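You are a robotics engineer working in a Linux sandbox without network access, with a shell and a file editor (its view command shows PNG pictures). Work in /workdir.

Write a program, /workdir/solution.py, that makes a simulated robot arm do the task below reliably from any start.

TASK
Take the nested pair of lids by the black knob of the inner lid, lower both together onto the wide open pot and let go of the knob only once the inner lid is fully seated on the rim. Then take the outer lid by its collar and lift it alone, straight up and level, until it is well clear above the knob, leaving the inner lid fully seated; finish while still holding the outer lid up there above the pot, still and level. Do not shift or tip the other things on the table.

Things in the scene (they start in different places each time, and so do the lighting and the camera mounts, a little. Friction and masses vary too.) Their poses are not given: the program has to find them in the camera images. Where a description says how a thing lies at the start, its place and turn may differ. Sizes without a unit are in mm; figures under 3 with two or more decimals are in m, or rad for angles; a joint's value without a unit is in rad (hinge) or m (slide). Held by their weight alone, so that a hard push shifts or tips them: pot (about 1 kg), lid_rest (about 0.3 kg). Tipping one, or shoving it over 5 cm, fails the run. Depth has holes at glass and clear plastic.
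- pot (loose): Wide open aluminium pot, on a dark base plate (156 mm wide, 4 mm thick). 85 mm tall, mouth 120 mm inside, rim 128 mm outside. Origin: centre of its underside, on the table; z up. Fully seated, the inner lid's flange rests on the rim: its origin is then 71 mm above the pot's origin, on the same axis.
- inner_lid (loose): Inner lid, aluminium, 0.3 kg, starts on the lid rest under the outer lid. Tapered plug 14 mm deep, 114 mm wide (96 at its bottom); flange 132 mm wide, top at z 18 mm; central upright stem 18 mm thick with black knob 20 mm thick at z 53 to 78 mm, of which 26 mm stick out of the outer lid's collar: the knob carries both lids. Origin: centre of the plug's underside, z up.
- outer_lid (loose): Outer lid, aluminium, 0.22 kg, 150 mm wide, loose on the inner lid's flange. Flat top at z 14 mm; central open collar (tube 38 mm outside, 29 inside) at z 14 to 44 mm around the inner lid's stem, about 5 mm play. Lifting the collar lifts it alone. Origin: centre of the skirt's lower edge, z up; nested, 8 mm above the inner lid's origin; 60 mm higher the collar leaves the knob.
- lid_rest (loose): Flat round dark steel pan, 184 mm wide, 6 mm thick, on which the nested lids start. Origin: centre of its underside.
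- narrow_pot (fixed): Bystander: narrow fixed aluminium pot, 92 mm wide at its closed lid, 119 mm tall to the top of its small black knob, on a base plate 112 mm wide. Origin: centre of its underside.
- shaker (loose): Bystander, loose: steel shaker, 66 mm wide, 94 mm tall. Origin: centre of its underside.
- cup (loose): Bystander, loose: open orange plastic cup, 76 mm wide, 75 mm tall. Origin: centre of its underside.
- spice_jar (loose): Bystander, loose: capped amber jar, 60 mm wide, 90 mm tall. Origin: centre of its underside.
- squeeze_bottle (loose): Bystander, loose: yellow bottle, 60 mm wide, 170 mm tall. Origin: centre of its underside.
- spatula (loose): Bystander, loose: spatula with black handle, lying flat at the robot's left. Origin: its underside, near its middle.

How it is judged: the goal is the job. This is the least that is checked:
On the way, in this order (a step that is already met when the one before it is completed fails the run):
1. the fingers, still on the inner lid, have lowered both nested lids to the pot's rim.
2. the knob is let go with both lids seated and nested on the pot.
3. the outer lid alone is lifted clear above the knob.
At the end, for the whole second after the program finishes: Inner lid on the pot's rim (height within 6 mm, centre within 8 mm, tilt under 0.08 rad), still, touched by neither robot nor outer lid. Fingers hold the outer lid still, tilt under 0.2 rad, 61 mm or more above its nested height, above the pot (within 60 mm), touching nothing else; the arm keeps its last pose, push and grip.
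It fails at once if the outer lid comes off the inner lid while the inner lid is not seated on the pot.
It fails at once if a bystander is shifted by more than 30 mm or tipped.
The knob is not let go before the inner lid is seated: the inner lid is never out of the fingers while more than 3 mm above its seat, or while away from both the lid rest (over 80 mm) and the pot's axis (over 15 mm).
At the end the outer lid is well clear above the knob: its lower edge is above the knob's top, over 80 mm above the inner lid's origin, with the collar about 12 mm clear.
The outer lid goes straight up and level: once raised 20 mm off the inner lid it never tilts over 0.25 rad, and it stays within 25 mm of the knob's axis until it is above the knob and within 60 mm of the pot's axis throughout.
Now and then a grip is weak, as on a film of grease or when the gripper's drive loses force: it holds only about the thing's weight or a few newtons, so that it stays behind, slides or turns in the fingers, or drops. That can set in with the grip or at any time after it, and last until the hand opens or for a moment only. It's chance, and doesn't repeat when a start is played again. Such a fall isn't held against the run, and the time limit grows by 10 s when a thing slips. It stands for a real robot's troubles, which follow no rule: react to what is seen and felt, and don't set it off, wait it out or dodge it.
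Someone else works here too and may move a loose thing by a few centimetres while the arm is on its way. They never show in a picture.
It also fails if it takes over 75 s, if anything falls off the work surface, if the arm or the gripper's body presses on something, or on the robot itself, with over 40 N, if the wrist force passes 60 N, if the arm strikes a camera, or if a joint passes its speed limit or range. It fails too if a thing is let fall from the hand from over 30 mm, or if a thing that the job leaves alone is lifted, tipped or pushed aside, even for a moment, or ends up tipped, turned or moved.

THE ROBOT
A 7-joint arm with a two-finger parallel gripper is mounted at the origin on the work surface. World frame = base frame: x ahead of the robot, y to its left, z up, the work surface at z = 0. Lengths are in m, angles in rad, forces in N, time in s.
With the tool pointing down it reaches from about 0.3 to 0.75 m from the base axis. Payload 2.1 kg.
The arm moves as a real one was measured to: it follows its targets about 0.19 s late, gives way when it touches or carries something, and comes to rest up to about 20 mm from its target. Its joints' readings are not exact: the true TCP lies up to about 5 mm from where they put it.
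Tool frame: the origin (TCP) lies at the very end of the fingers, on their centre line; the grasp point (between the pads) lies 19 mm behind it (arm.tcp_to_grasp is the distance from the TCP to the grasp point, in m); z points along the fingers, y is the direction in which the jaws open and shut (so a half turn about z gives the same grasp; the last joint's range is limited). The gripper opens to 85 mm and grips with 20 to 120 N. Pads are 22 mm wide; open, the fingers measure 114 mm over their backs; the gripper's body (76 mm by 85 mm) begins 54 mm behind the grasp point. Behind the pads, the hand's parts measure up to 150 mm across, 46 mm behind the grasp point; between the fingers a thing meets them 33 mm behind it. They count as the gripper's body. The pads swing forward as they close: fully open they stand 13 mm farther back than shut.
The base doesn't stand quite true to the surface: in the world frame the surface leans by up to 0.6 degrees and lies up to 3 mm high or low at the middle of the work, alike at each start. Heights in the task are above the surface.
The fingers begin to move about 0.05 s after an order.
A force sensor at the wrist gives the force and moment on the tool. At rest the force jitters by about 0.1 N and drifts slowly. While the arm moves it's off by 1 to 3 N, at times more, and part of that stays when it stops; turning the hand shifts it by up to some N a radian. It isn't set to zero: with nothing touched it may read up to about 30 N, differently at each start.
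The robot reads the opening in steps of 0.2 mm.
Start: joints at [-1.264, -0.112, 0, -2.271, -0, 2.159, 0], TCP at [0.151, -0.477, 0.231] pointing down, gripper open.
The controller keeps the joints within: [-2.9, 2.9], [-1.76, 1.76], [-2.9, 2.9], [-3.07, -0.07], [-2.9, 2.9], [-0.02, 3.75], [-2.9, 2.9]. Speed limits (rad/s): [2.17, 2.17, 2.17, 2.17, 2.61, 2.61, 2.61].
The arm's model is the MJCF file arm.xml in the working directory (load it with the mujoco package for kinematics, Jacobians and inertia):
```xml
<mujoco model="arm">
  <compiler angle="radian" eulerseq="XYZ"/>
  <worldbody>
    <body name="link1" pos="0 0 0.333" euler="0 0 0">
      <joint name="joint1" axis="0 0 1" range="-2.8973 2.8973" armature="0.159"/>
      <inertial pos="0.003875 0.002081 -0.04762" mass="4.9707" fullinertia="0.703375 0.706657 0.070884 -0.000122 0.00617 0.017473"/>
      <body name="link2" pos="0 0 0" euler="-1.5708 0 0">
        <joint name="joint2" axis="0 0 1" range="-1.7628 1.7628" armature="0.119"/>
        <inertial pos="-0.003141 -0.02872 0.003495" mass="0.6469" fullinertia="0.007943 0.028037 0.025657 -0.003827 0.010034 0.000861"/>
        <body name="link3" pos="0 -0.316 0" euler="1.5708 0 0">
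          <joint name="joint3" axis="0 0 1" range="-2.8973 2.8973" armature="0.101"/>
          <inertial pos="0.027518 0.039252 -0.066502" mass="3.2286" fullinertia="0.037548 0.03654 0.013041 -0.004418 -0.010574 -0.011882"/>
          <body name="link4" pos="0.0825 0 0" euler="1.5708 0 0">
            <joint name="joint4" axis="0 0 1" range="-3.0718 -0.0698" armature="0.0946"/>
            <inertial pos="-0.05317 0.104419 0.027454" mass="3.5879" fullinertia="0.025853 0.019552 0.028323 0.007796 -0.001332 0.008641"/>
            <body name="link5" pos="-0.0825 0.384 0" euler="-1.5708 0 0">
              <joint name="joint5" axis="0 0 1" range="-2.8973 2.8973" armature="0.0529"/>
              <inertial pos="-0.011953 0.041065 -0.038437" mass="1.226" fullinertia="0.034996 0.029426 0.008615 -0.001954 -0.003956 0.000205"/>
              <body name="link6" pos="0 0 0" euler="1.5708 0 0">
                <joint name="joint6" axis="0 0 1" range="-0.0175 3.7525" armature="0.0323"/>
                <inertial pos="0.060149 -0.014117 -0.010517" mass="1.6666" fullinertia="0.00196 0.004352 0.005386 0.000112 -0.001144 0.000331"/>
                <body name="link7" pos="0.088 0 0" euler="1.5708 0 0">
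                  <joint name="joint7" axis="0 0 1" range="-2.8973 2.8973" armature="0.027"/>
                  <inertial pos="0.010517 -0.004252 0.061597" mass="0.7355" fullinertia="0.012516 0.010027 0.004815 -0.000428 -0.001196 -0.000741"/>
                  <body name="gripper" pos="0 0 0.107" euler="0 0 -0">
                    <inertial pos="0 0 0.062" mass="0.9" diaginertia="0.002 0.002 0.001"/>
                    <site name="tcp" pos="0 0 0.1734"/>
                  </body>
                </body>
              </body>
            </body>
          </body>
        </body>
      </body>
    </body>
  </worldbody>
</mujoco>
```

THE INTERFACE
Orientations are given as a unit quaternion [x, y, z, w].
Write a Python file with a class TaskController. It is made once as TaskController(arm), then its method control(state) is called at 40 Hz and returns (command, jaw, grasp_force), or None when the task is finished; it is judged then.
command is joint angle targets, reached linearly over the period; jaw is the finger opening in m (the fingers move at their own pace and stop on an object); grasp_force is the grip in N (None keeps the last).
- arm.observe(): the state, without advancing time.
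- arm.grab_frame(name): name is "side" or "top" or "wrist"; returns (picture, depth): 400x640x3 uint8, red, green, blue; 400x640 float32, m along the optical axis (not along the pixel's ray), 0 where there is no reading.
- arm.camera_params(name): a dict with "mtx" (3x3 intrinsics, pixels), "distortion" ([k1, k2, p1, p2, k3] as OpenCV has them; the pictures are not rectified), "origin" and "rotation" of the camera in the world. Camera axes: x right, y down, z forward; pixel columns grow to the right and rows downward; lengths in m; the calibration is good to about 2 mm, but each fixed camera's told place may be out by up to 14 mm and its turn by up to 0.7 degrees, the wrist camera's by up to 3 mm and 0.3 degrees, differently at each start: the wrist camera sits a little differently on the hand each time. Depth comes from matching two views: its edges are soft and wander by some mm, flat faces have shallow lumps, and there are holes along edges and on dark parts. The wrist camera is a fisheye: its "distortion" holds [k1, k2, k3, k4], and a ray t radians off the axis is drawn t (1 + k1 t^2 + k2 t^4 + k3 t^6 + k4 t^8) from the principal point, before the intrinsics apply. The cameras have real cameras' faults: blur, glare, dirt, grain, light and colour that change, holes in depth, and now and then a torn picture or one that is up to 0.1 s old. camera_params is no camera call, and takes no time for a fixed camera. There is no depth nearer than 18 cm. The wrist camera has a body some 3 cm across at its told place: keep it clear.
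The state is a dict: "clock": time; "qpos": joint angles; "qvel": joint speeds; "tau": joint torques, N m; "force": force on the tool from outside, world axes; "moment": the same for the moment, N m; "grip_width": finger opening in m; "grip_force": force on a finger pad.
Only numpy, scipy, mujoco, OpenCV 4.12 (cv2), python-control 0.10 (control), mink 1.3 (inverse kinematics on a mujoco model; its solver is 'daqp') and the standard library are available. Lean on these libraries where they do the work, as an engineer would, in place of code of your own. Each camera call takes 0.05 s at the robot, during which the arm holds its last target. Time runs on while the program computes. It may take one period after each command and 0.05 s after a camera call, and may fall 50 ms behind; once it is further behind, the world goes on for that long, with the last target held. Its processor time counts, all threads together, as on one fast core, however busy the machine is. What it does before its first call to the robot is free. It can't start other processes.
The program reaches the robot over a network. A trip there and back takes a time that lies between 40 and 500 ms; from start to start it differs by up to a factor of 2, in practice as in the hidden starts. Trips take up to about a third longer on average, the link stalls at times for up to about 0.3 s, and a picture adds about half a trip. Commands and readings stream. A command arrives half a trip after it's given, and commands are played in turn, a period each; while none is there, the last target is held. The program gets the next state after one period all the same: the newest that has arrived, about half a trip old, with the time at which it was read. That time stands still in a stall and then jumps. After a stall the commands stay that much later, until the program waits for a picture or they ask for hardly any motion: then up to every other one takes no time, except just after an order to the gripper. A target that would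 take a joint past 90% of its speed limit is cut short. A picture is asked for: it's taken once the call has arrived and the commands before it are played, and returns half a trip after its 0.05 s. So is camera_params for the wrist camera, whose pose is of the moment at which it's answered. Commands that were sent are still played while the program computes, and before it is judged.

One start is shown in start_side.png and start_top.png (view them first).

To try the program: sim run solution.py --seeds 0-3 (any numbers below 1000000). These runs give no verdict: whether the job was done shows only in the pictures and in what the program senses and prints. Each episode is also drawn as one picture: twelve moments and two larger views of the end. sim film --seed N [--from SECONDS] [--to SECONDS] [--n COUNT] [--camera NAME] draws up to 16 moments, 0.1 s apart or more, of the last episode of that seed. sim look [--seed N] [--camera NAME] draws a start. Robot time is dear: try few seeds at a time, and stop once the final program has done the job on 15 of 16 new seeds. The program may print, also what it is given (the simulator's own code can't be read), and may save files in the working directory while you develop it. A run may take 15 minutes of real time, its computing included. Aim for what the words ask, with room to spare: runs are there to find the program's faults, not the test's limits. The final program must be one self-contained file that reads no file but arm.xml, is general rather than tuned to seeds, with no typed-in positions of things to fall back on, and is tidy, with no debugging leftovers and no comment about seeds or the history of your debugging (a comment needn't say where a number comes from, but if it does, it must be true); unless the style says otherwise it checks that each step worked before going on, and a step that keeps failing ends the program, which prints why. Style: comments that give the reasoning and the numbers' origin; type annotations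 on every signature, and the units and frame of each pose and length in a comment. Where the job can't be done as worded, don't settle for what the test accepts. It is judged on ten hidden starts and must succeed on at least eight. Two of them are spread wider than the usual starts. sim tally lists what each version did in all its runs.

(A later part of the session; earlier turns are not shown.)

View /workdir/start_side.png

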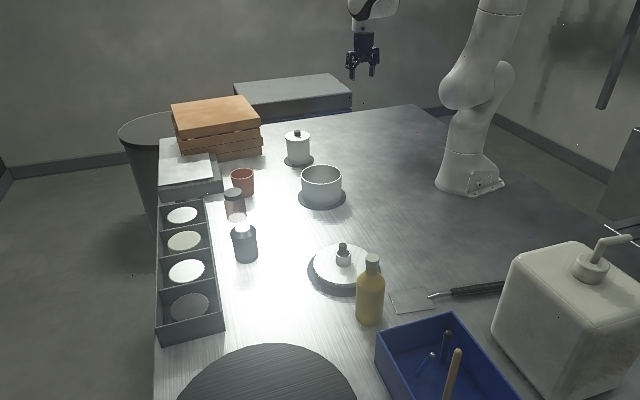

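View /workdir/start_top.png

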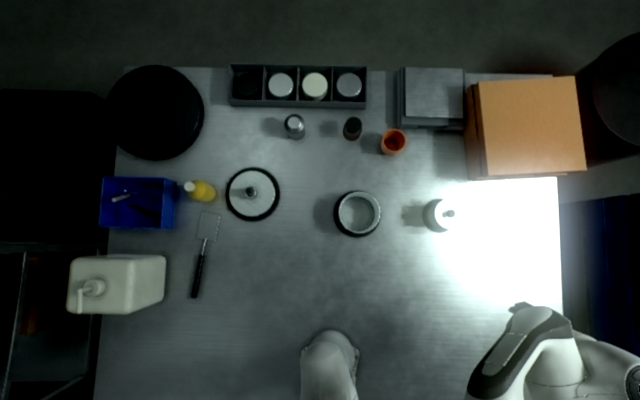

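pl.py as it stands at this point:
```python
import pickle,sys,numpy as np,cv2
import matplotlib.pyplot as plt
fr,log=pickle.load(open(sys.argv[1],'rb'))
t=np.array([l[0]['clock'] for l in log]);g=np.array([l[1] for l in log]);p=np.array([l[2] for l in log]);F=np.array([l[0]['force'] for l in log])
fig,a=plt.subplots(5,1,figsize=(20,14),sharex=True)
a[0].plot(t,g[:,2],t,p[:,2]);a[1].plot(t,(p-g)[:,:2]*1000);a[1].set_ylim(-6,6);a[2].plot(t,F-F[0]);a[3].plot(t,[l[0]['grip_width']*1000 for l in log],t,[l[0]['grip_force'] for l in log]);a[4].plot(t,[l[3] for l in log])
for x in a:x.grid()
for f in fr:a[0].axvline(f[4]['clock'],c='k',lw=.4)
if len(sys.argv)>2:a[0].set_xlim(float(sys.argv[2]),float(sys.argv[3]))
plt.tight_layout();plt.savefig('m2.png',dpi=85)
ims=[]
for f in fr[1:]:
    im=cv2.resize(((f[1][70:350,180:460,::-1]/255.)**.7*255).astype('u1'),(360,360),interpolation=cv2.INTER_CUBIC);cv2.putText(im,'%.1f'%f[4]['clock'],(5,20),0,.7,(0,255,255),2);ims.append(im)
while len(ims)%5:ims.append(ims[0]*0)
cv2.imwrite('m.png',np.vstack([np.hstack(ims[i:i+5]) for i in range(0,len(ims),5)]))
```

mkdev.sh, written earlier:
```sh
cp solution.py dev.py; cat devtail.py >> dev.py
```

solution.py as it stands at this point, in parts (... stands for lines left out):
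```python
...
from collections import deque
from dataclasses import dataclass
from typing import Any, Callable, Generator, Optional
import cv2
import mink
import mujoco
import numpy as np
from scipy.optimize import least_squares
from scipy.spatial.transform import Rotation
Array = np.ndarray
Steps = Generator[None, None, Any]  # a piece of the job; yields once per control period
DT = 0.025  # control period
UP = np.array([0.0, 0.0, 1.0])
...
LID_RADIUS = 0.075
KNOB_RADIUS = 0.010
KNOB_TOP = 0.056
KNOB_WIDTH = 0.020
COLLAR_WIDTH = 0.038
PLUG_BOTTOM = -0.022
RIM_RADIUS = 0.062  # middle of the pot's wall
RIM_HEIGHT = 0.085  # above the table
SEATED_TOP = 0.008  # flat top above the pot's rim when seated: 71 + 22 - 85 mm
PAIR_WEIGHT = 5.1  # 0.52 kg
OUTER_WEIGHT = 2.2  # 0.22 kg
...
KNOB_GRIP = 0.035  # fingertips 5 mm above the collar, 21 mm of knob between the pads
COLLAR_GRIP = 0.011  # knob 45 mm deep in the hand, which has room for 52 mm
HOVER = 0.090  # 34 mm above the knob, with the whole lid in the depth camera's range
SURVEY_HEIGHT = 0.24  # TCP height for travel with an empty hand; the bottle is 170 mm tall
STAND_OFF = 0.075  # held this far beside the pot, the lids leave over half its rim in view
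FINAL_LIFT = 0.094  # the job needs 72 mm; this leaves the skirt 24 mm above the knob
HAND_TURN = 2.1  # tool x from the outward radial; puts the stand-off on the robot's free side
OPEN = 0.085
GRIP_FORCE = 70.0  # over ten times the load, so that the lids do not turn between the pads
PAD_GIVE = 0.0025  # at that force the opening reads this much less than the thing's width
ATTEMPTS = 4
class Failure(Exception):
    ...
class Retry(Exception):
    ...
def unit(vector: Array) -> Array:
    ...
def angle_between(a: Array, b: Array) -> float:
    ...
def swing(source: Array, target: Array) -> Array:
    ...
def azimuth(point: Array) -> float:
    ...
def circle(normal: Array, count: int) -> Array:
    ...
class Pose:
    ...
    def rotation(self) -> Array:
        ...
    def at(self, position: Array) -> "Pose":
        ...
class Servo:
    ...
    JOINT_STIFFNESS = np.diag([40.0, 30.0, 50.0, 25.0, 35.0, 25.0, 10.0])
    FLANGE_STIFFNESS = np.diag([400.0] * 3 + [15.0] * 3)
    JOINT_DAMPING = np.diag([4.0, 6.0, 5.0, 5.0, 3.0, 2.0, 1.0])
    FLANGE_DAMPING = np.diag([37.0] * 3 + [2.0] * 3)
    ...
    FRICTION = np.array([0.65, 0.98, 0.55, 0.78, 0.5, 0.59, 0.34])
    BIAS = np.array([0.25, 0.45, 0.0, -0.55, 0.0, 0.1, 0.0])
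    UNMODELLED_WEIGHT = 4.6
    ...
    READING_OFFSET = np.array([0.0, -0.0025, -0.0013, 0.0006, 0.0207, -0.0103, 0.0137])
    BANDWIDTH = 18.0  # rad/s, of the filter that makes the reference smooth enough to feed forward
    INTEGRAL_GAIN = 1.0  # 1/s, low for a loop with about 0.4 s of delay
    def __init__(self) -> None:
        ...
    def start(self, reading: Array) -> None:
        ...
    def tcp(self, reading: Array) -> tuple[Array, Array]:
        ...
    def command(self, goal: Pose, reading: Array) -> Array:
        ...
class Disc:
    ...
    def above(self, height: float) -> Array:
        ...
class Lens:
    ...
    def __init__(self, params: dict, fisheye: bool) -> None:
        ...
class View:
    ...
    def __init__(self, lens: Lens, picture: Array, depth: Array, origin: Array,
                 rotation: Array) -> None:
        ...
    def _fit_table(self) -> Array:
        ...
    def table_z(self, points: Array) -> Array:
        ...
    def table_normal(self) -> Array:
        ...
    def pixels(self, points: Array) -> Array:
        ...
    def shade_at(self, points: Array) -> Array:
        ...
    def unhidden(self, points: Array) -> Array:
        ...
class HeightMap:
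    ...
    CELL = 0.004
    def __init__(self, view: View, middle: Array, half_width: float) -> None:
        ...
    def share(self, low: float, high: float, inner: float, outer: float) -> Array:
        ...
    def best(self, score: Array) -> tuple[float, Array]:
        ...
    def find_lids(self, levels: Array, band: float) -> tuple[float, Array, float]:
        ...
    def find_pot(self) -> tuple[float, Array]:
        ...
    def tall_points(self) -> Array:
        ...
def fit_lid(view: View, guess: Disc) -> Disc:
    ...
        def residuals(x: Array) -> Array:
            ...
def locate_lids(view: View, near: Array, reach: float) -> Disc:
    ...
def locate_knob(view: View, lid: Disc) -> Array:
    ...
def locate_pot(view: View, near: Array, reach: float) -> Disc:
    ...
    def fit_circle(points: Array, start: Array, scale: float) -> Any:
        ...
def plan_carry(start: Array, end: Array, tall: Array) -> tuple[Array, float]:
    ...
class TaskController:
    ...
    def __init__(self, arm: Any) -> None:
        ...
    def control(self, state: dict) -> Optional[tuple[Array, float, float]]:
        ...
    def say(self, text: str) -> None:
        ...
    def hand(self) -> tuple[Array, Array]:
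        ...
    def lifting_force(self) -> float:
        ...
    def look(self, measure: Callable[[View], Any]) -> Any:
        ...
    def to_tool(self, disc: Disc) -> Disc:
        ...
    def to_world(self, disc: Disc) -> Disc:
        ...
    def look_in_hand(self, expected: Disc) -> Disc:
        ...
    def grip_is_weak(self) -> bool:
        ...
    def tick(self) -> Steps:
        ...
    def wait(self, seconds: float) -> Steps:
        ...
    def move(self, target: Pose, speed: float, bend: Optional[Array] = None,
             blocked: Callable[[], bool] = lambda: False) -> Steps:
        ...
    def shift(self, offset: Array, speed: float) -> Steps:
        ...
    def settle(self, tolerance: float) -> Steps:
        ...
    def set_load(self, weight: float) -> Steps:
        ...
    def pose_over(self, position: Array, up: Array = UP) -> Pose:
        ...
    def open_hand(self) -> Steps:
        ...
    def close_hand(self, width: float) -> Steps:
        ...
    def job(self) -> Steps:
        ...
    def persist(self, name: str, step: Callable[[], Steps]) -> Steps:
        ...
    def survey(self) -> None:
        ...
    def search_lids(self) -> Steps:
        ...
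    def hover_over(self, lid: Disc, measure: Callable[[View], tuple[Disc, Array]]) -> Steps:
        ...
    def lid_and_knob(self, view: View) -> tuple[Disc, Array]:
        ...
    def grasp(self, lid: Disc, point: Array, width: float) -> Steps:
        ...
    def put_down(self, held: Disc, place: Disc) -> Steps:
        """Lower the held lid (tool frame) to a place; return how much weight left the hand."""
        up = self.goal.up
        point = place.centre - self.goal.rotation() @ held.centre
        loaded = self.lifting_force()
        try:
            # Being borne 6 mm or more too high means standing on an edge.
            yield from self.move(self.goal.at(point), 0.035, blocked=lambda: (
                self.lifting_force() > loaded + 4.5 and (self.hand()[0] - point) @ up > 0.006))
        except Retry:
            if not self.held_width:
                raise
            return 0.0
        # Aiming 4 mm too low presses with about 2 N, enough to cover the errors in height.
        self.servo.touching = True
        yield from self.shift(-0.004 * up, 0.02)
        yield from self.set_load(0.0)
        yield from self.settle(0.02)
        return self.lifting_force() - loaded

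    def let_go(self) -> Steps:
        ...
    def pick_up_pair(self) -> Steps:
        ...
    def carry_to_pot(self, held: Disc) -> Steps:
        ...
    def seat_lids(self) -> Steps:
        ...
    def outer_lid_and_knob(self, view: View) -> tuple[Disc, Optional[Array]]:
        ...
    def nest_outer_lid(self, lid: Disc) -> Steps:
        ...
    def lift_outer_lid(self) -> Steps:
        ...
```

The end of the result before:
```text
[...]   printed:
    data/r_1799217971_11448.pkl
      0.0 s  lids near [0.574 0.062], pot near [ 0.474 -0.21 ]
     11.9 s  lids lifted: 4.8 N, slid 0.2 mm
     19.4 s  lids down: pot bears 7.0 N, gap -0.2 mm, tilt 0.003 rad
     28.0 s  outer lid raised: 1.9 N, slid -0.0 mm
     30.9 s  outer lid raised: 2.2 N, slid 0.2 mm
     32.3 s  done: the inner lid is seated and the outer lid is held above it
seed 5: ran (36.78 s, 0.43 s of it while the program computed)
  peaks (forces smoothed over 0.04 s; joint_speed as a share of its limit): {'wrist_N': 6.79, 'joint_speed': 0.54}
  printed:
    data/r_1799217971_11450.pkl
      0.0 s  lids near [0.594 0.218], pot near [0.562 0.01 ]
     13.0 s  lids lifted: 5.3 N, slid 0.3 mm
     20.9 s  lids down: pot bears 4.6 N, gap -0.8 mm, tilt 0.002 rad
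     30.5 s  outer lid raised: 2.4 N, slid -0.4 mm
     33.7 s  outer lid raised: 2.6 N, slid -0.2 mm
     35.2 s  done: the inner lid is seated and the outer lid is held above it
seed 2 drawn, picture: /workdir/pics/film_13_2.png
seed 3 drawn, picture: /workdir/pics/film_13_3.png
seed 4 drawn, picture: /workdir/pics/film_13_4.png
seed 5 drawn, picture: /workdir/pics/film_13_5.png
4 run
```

```bash
cd /workdir; python pl.py data/r_1799217971_11446.pkl 10 41
```

View /workdir/m2.png

View /workdir/m.png

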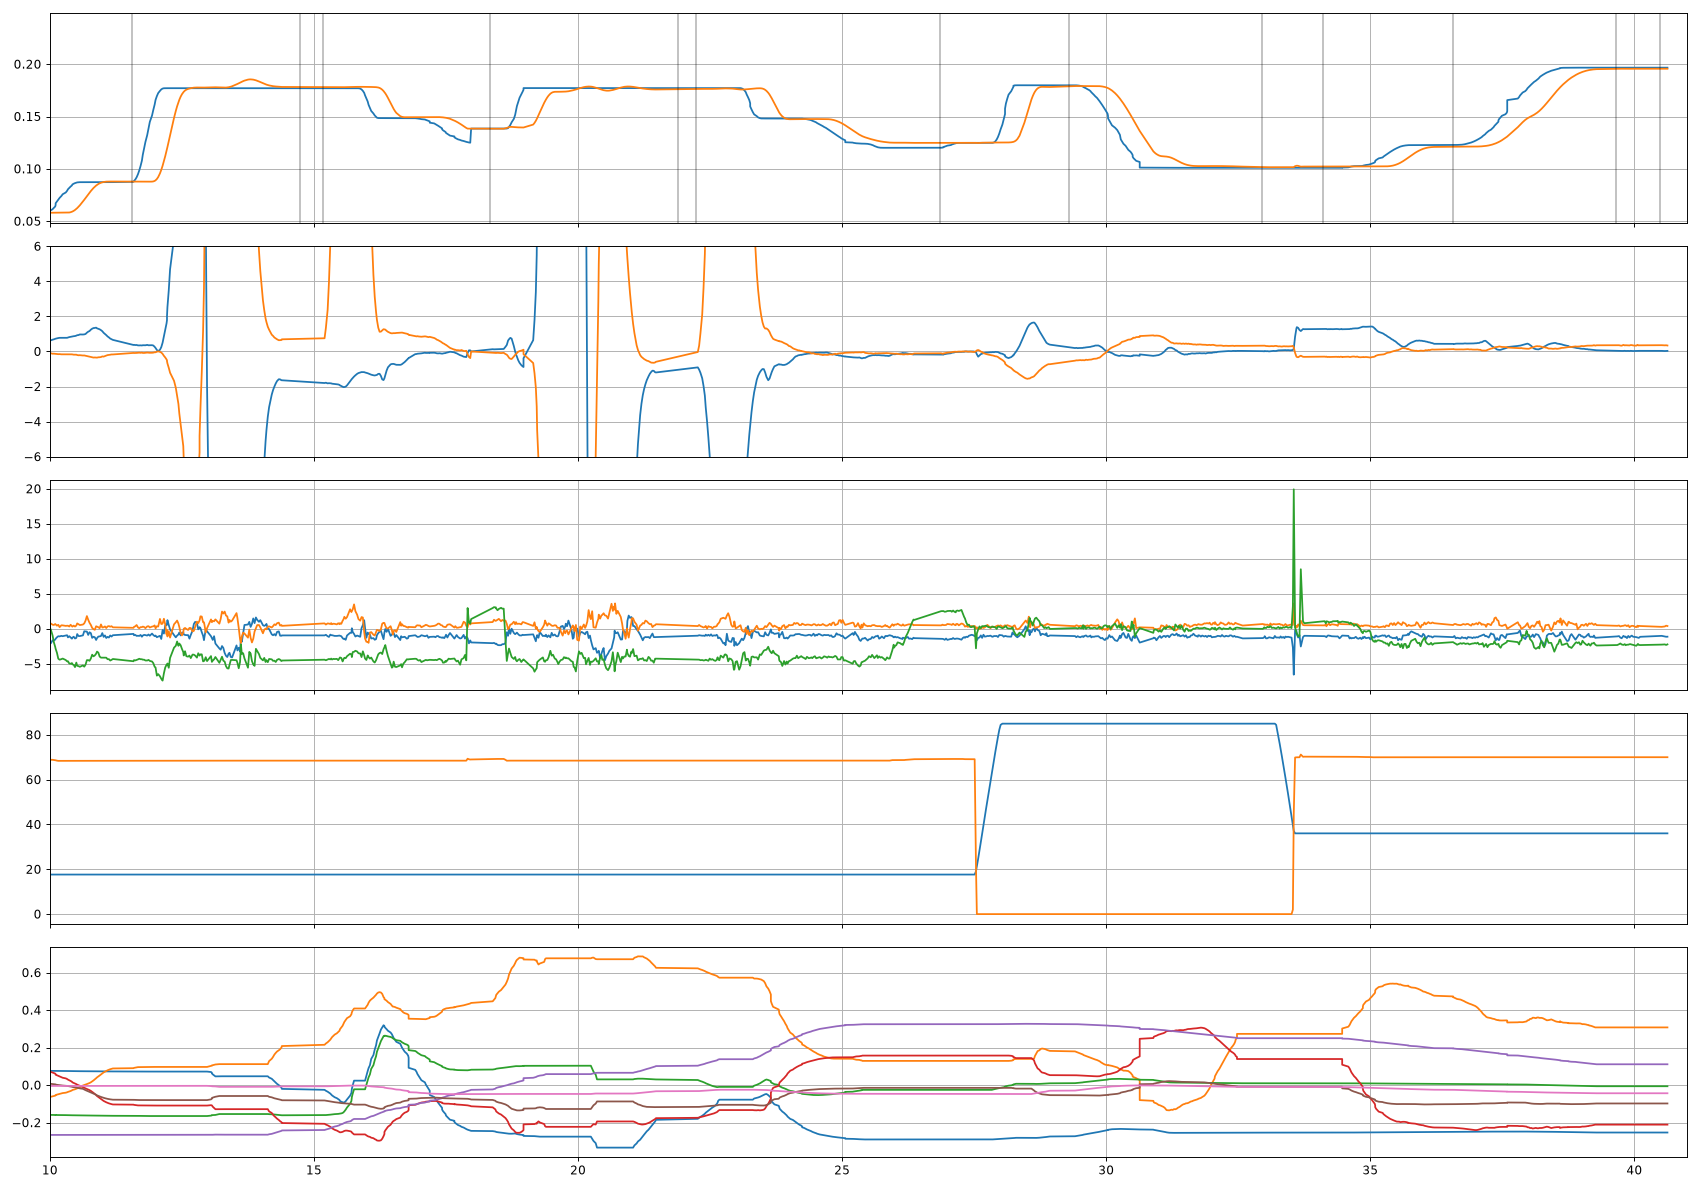

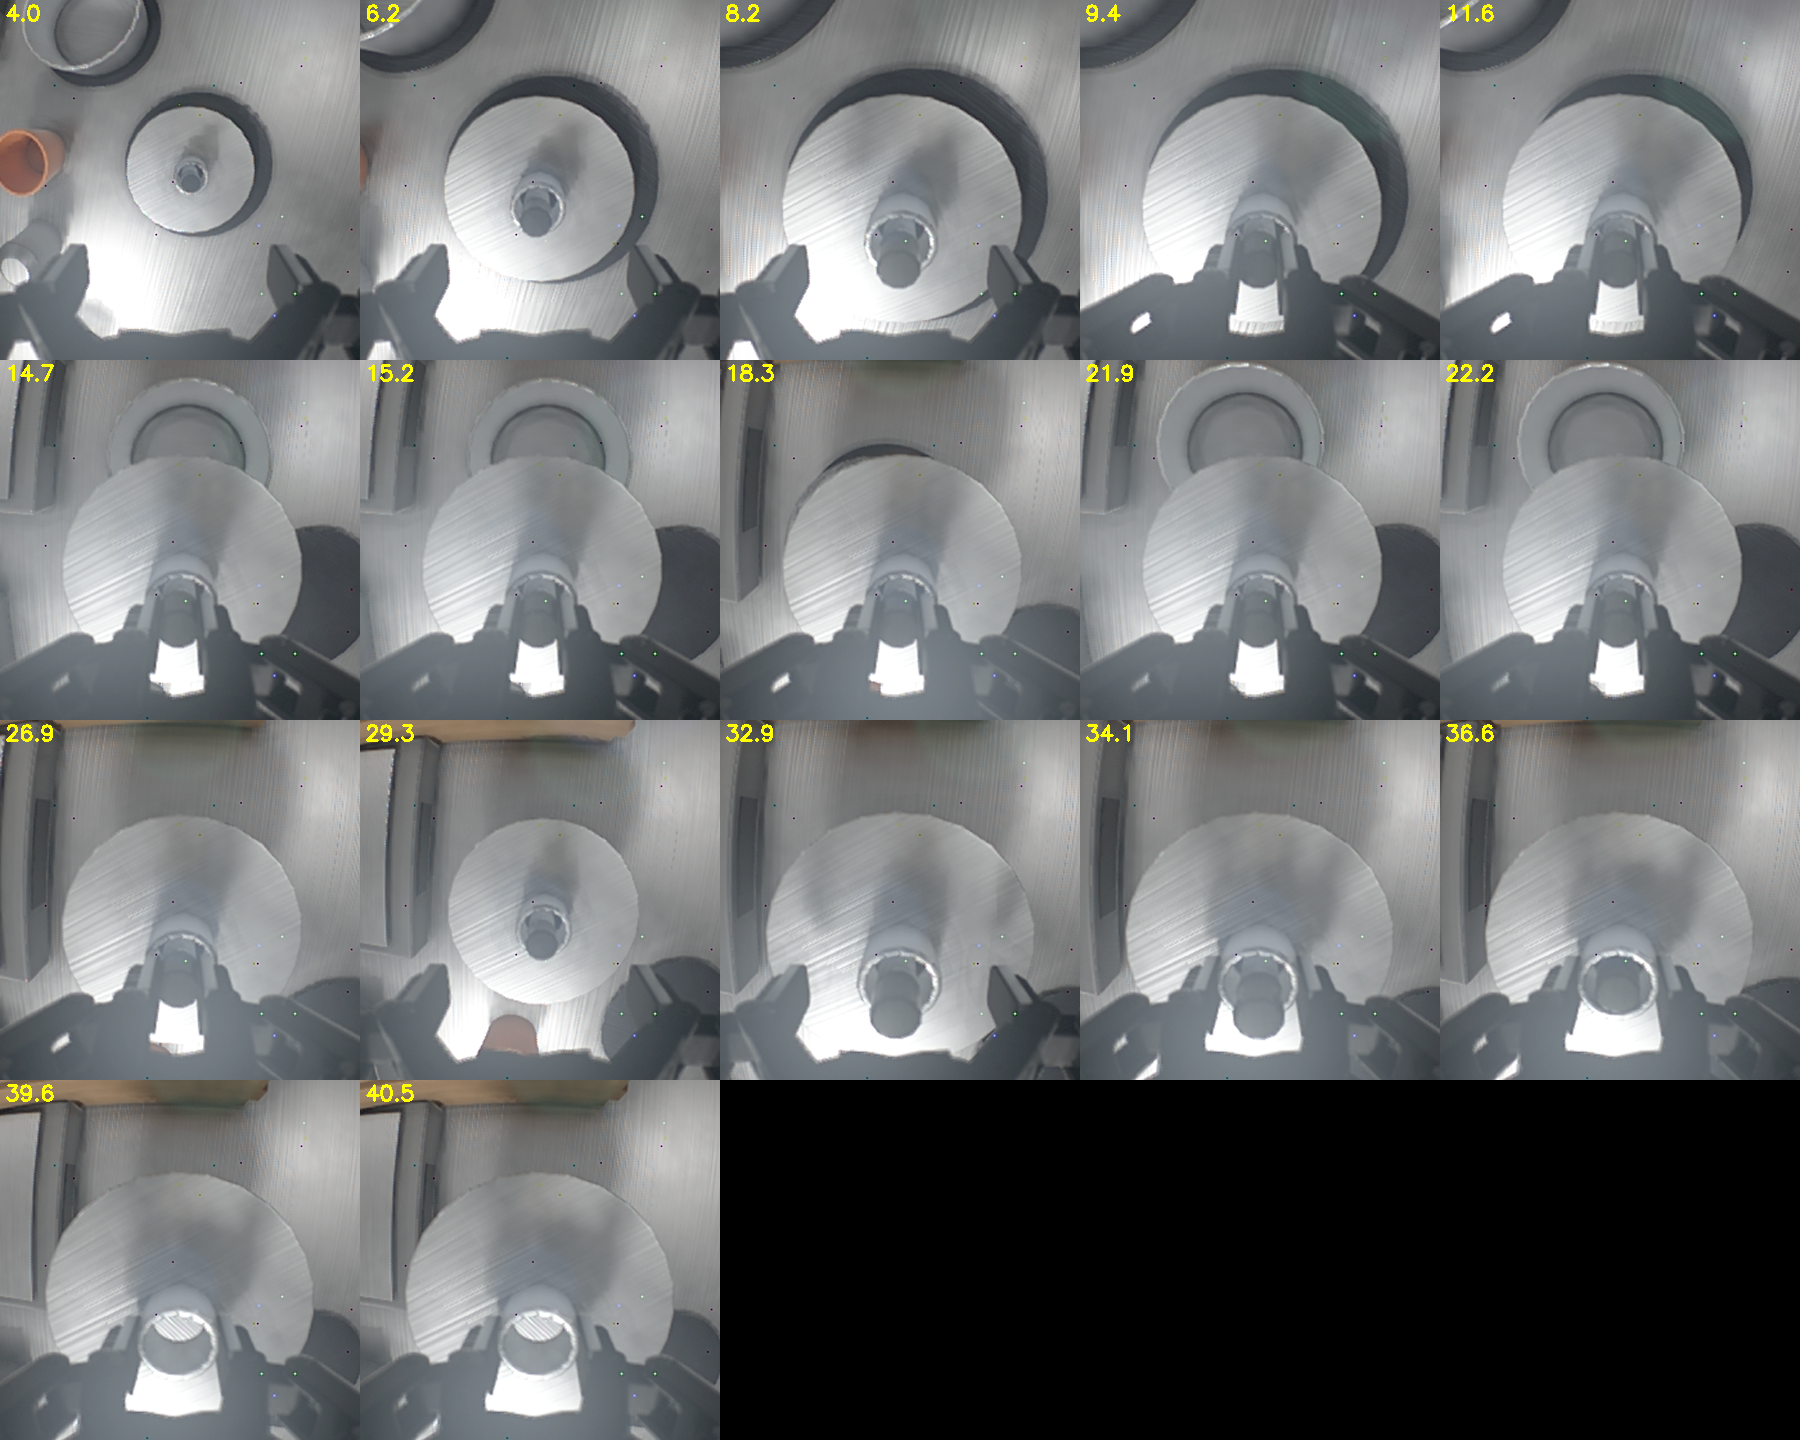

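```bash
cd /workdir; sed -i 's/# Aiming 4 mm too low presses with about 2 N, enough to cover the errors in height./# Aiming 6 mm too low presses with about 3 N, which outweighs the friction in the joints./; s/self.shift(-0.004 \* up, 0.02)/self.shift(-0.006 * up, 0.025)/' solution.py; sh mkdev.sh
cat > inj.py <<'E'

_TD=TaskController
class TaskController(_TD):
    fired=0;cnt=0
    def control(s,st):
        r=super().control(st)
        if r is None: return r
        if not s.fired and s.held_width:
            p=s.hand()[0];d=np.linalg.norm((p-s.pot_at)[:2]);dl=np.linalg.norm((p-s.lids_at)[:2])
            if MODE=='A' and s.held_width<.025 and dl>.15: s.fired=1
            if MODE=='B' and s.held_width<.025 and d<.1 and abs(st['qvel']).max()<.05: s.fired=1
            if MODE=='C' and s.held_width>.025 and p[2]>s.seat.centre[2]+.1: s.fired=1
            if s.fired: s.cnt=10;s.w=s.held_width;print('inject',st['clock'])
        if s.cnt: s.cnt-=1;return r[0],s.w+.007,r[2]
        return r
E
for m in A B C; do (cat dev.py; echo "MODE='$m'"; cat inj.py) > inj$m.py; done
sim run injA.py --seeds 6; sim run injB.py --seeds 4;  sim run injC.py --seeds 5
```

```text
seed 6: ran (48.03 s, 0.55 s of it while the program computed)
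  peaks (forces smoothed over 0.04 s; joint_speed as a share of its limit): {'wrist_N': 7.58, 'joint_speed': 0.62}
  printed:
    data/r_1799218047_17320.pkl
      0.0 s  lids near [ 0.426 -0.35 ], pot near [0.586 0.278]
     10.9 s  lids lifted: 6.1 N, slid -0.1 mm
    inject 13.575
     14.3 s  seating the lids: the lid slipped out of the fingers
     25.0 s  lids lifted: 6.0 N, slid 0.1 mm
     33.4 s  lids down: pot bears 8.0 N, gap -0.7 mm, tilt 0.001 rad
     42.4 s  outer lid raised: 2.1 N, slid 0.3 mm
     45.4 s  outer lid raised: 2.2 N, slid 0.1 mm
     46.6 s  done: the inner lid is seated and the outer lid is held above it
seed 6 drawn, picture: /workdir/pics/film_14_6.png
1 run
seed 4: ran (48.93 s, 0.53 s of it while the program computed)
  peaks (forces smoothed over 0.04 s; joint_speed as a share of its limit): {'wrist_N': 7.13, 'joint_speed': 0.55}
  printed:
    data/r_1799218099_19035.pkl
      0.0 s  lids near [0.574 0.062], pot near [ 0.474 -0.21 ]
     11.9 s  lids lifted: 4.9 N, slid 0.1 mm
    inject 14.5167
     14.7 s  the lid's outline is washed out; going by the finger opening and the weight
     16.6 s  seating the lids: the lid slipped out of the fingers
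     26.8 s  lids lifted: 5.6 N, slid -0.0 mm
     33.8 s  lids down: pot bears 6.4 N, gap 0.1 mm, tilt 0.003 rad
     43.1 s  outer lid raised: 2.0 N, slid 0.4 mm
     46.1 s  outer lid raised: 1.7 N, slid 1.4 mm
     47.4 s  done: the inner lid is seated and the outer lid is held above it
seed 4 drawn, picture: /workdir/pics/film_15_4.png
1 run
seed 5: ran (51.39 s, 0.59 s of it while the program computed)
  peaks (forces smoothed over 0.04 s; joint_speed as a share of its limit): {'wrist_N': 6.77, 'joint_speed': 0.55}
  printed:
    data/r_1799218157_20902.pkl
      0.0 s  lids near [0.594 0.218], pot near [0.562 0.01 ]
     13.0 s  lids lifted: 5.3 N, slid 0.4 mm
     21.2 s  lids down: pot bears 5.3 N, gap -0.9 mm, tilt 0.002 rad
     31.0 s  outer lid raised: 2.7 N, slid -0.6 mm
    inject 33.5833
     34.3 s  lifting the outer lid: the lid slipped out of the fingers
     45.2 s  outer lid raised: 3.0 N, slid -0.4 mm
     48.3 s  outer lid raised: 2.9 N, slid 0.2 mm
     49.8 s  done: the inner lid is seated and the outer lid is held above it
seed 5 drawn, picture: /workdir/pics/film_16_5.png
1 run
```

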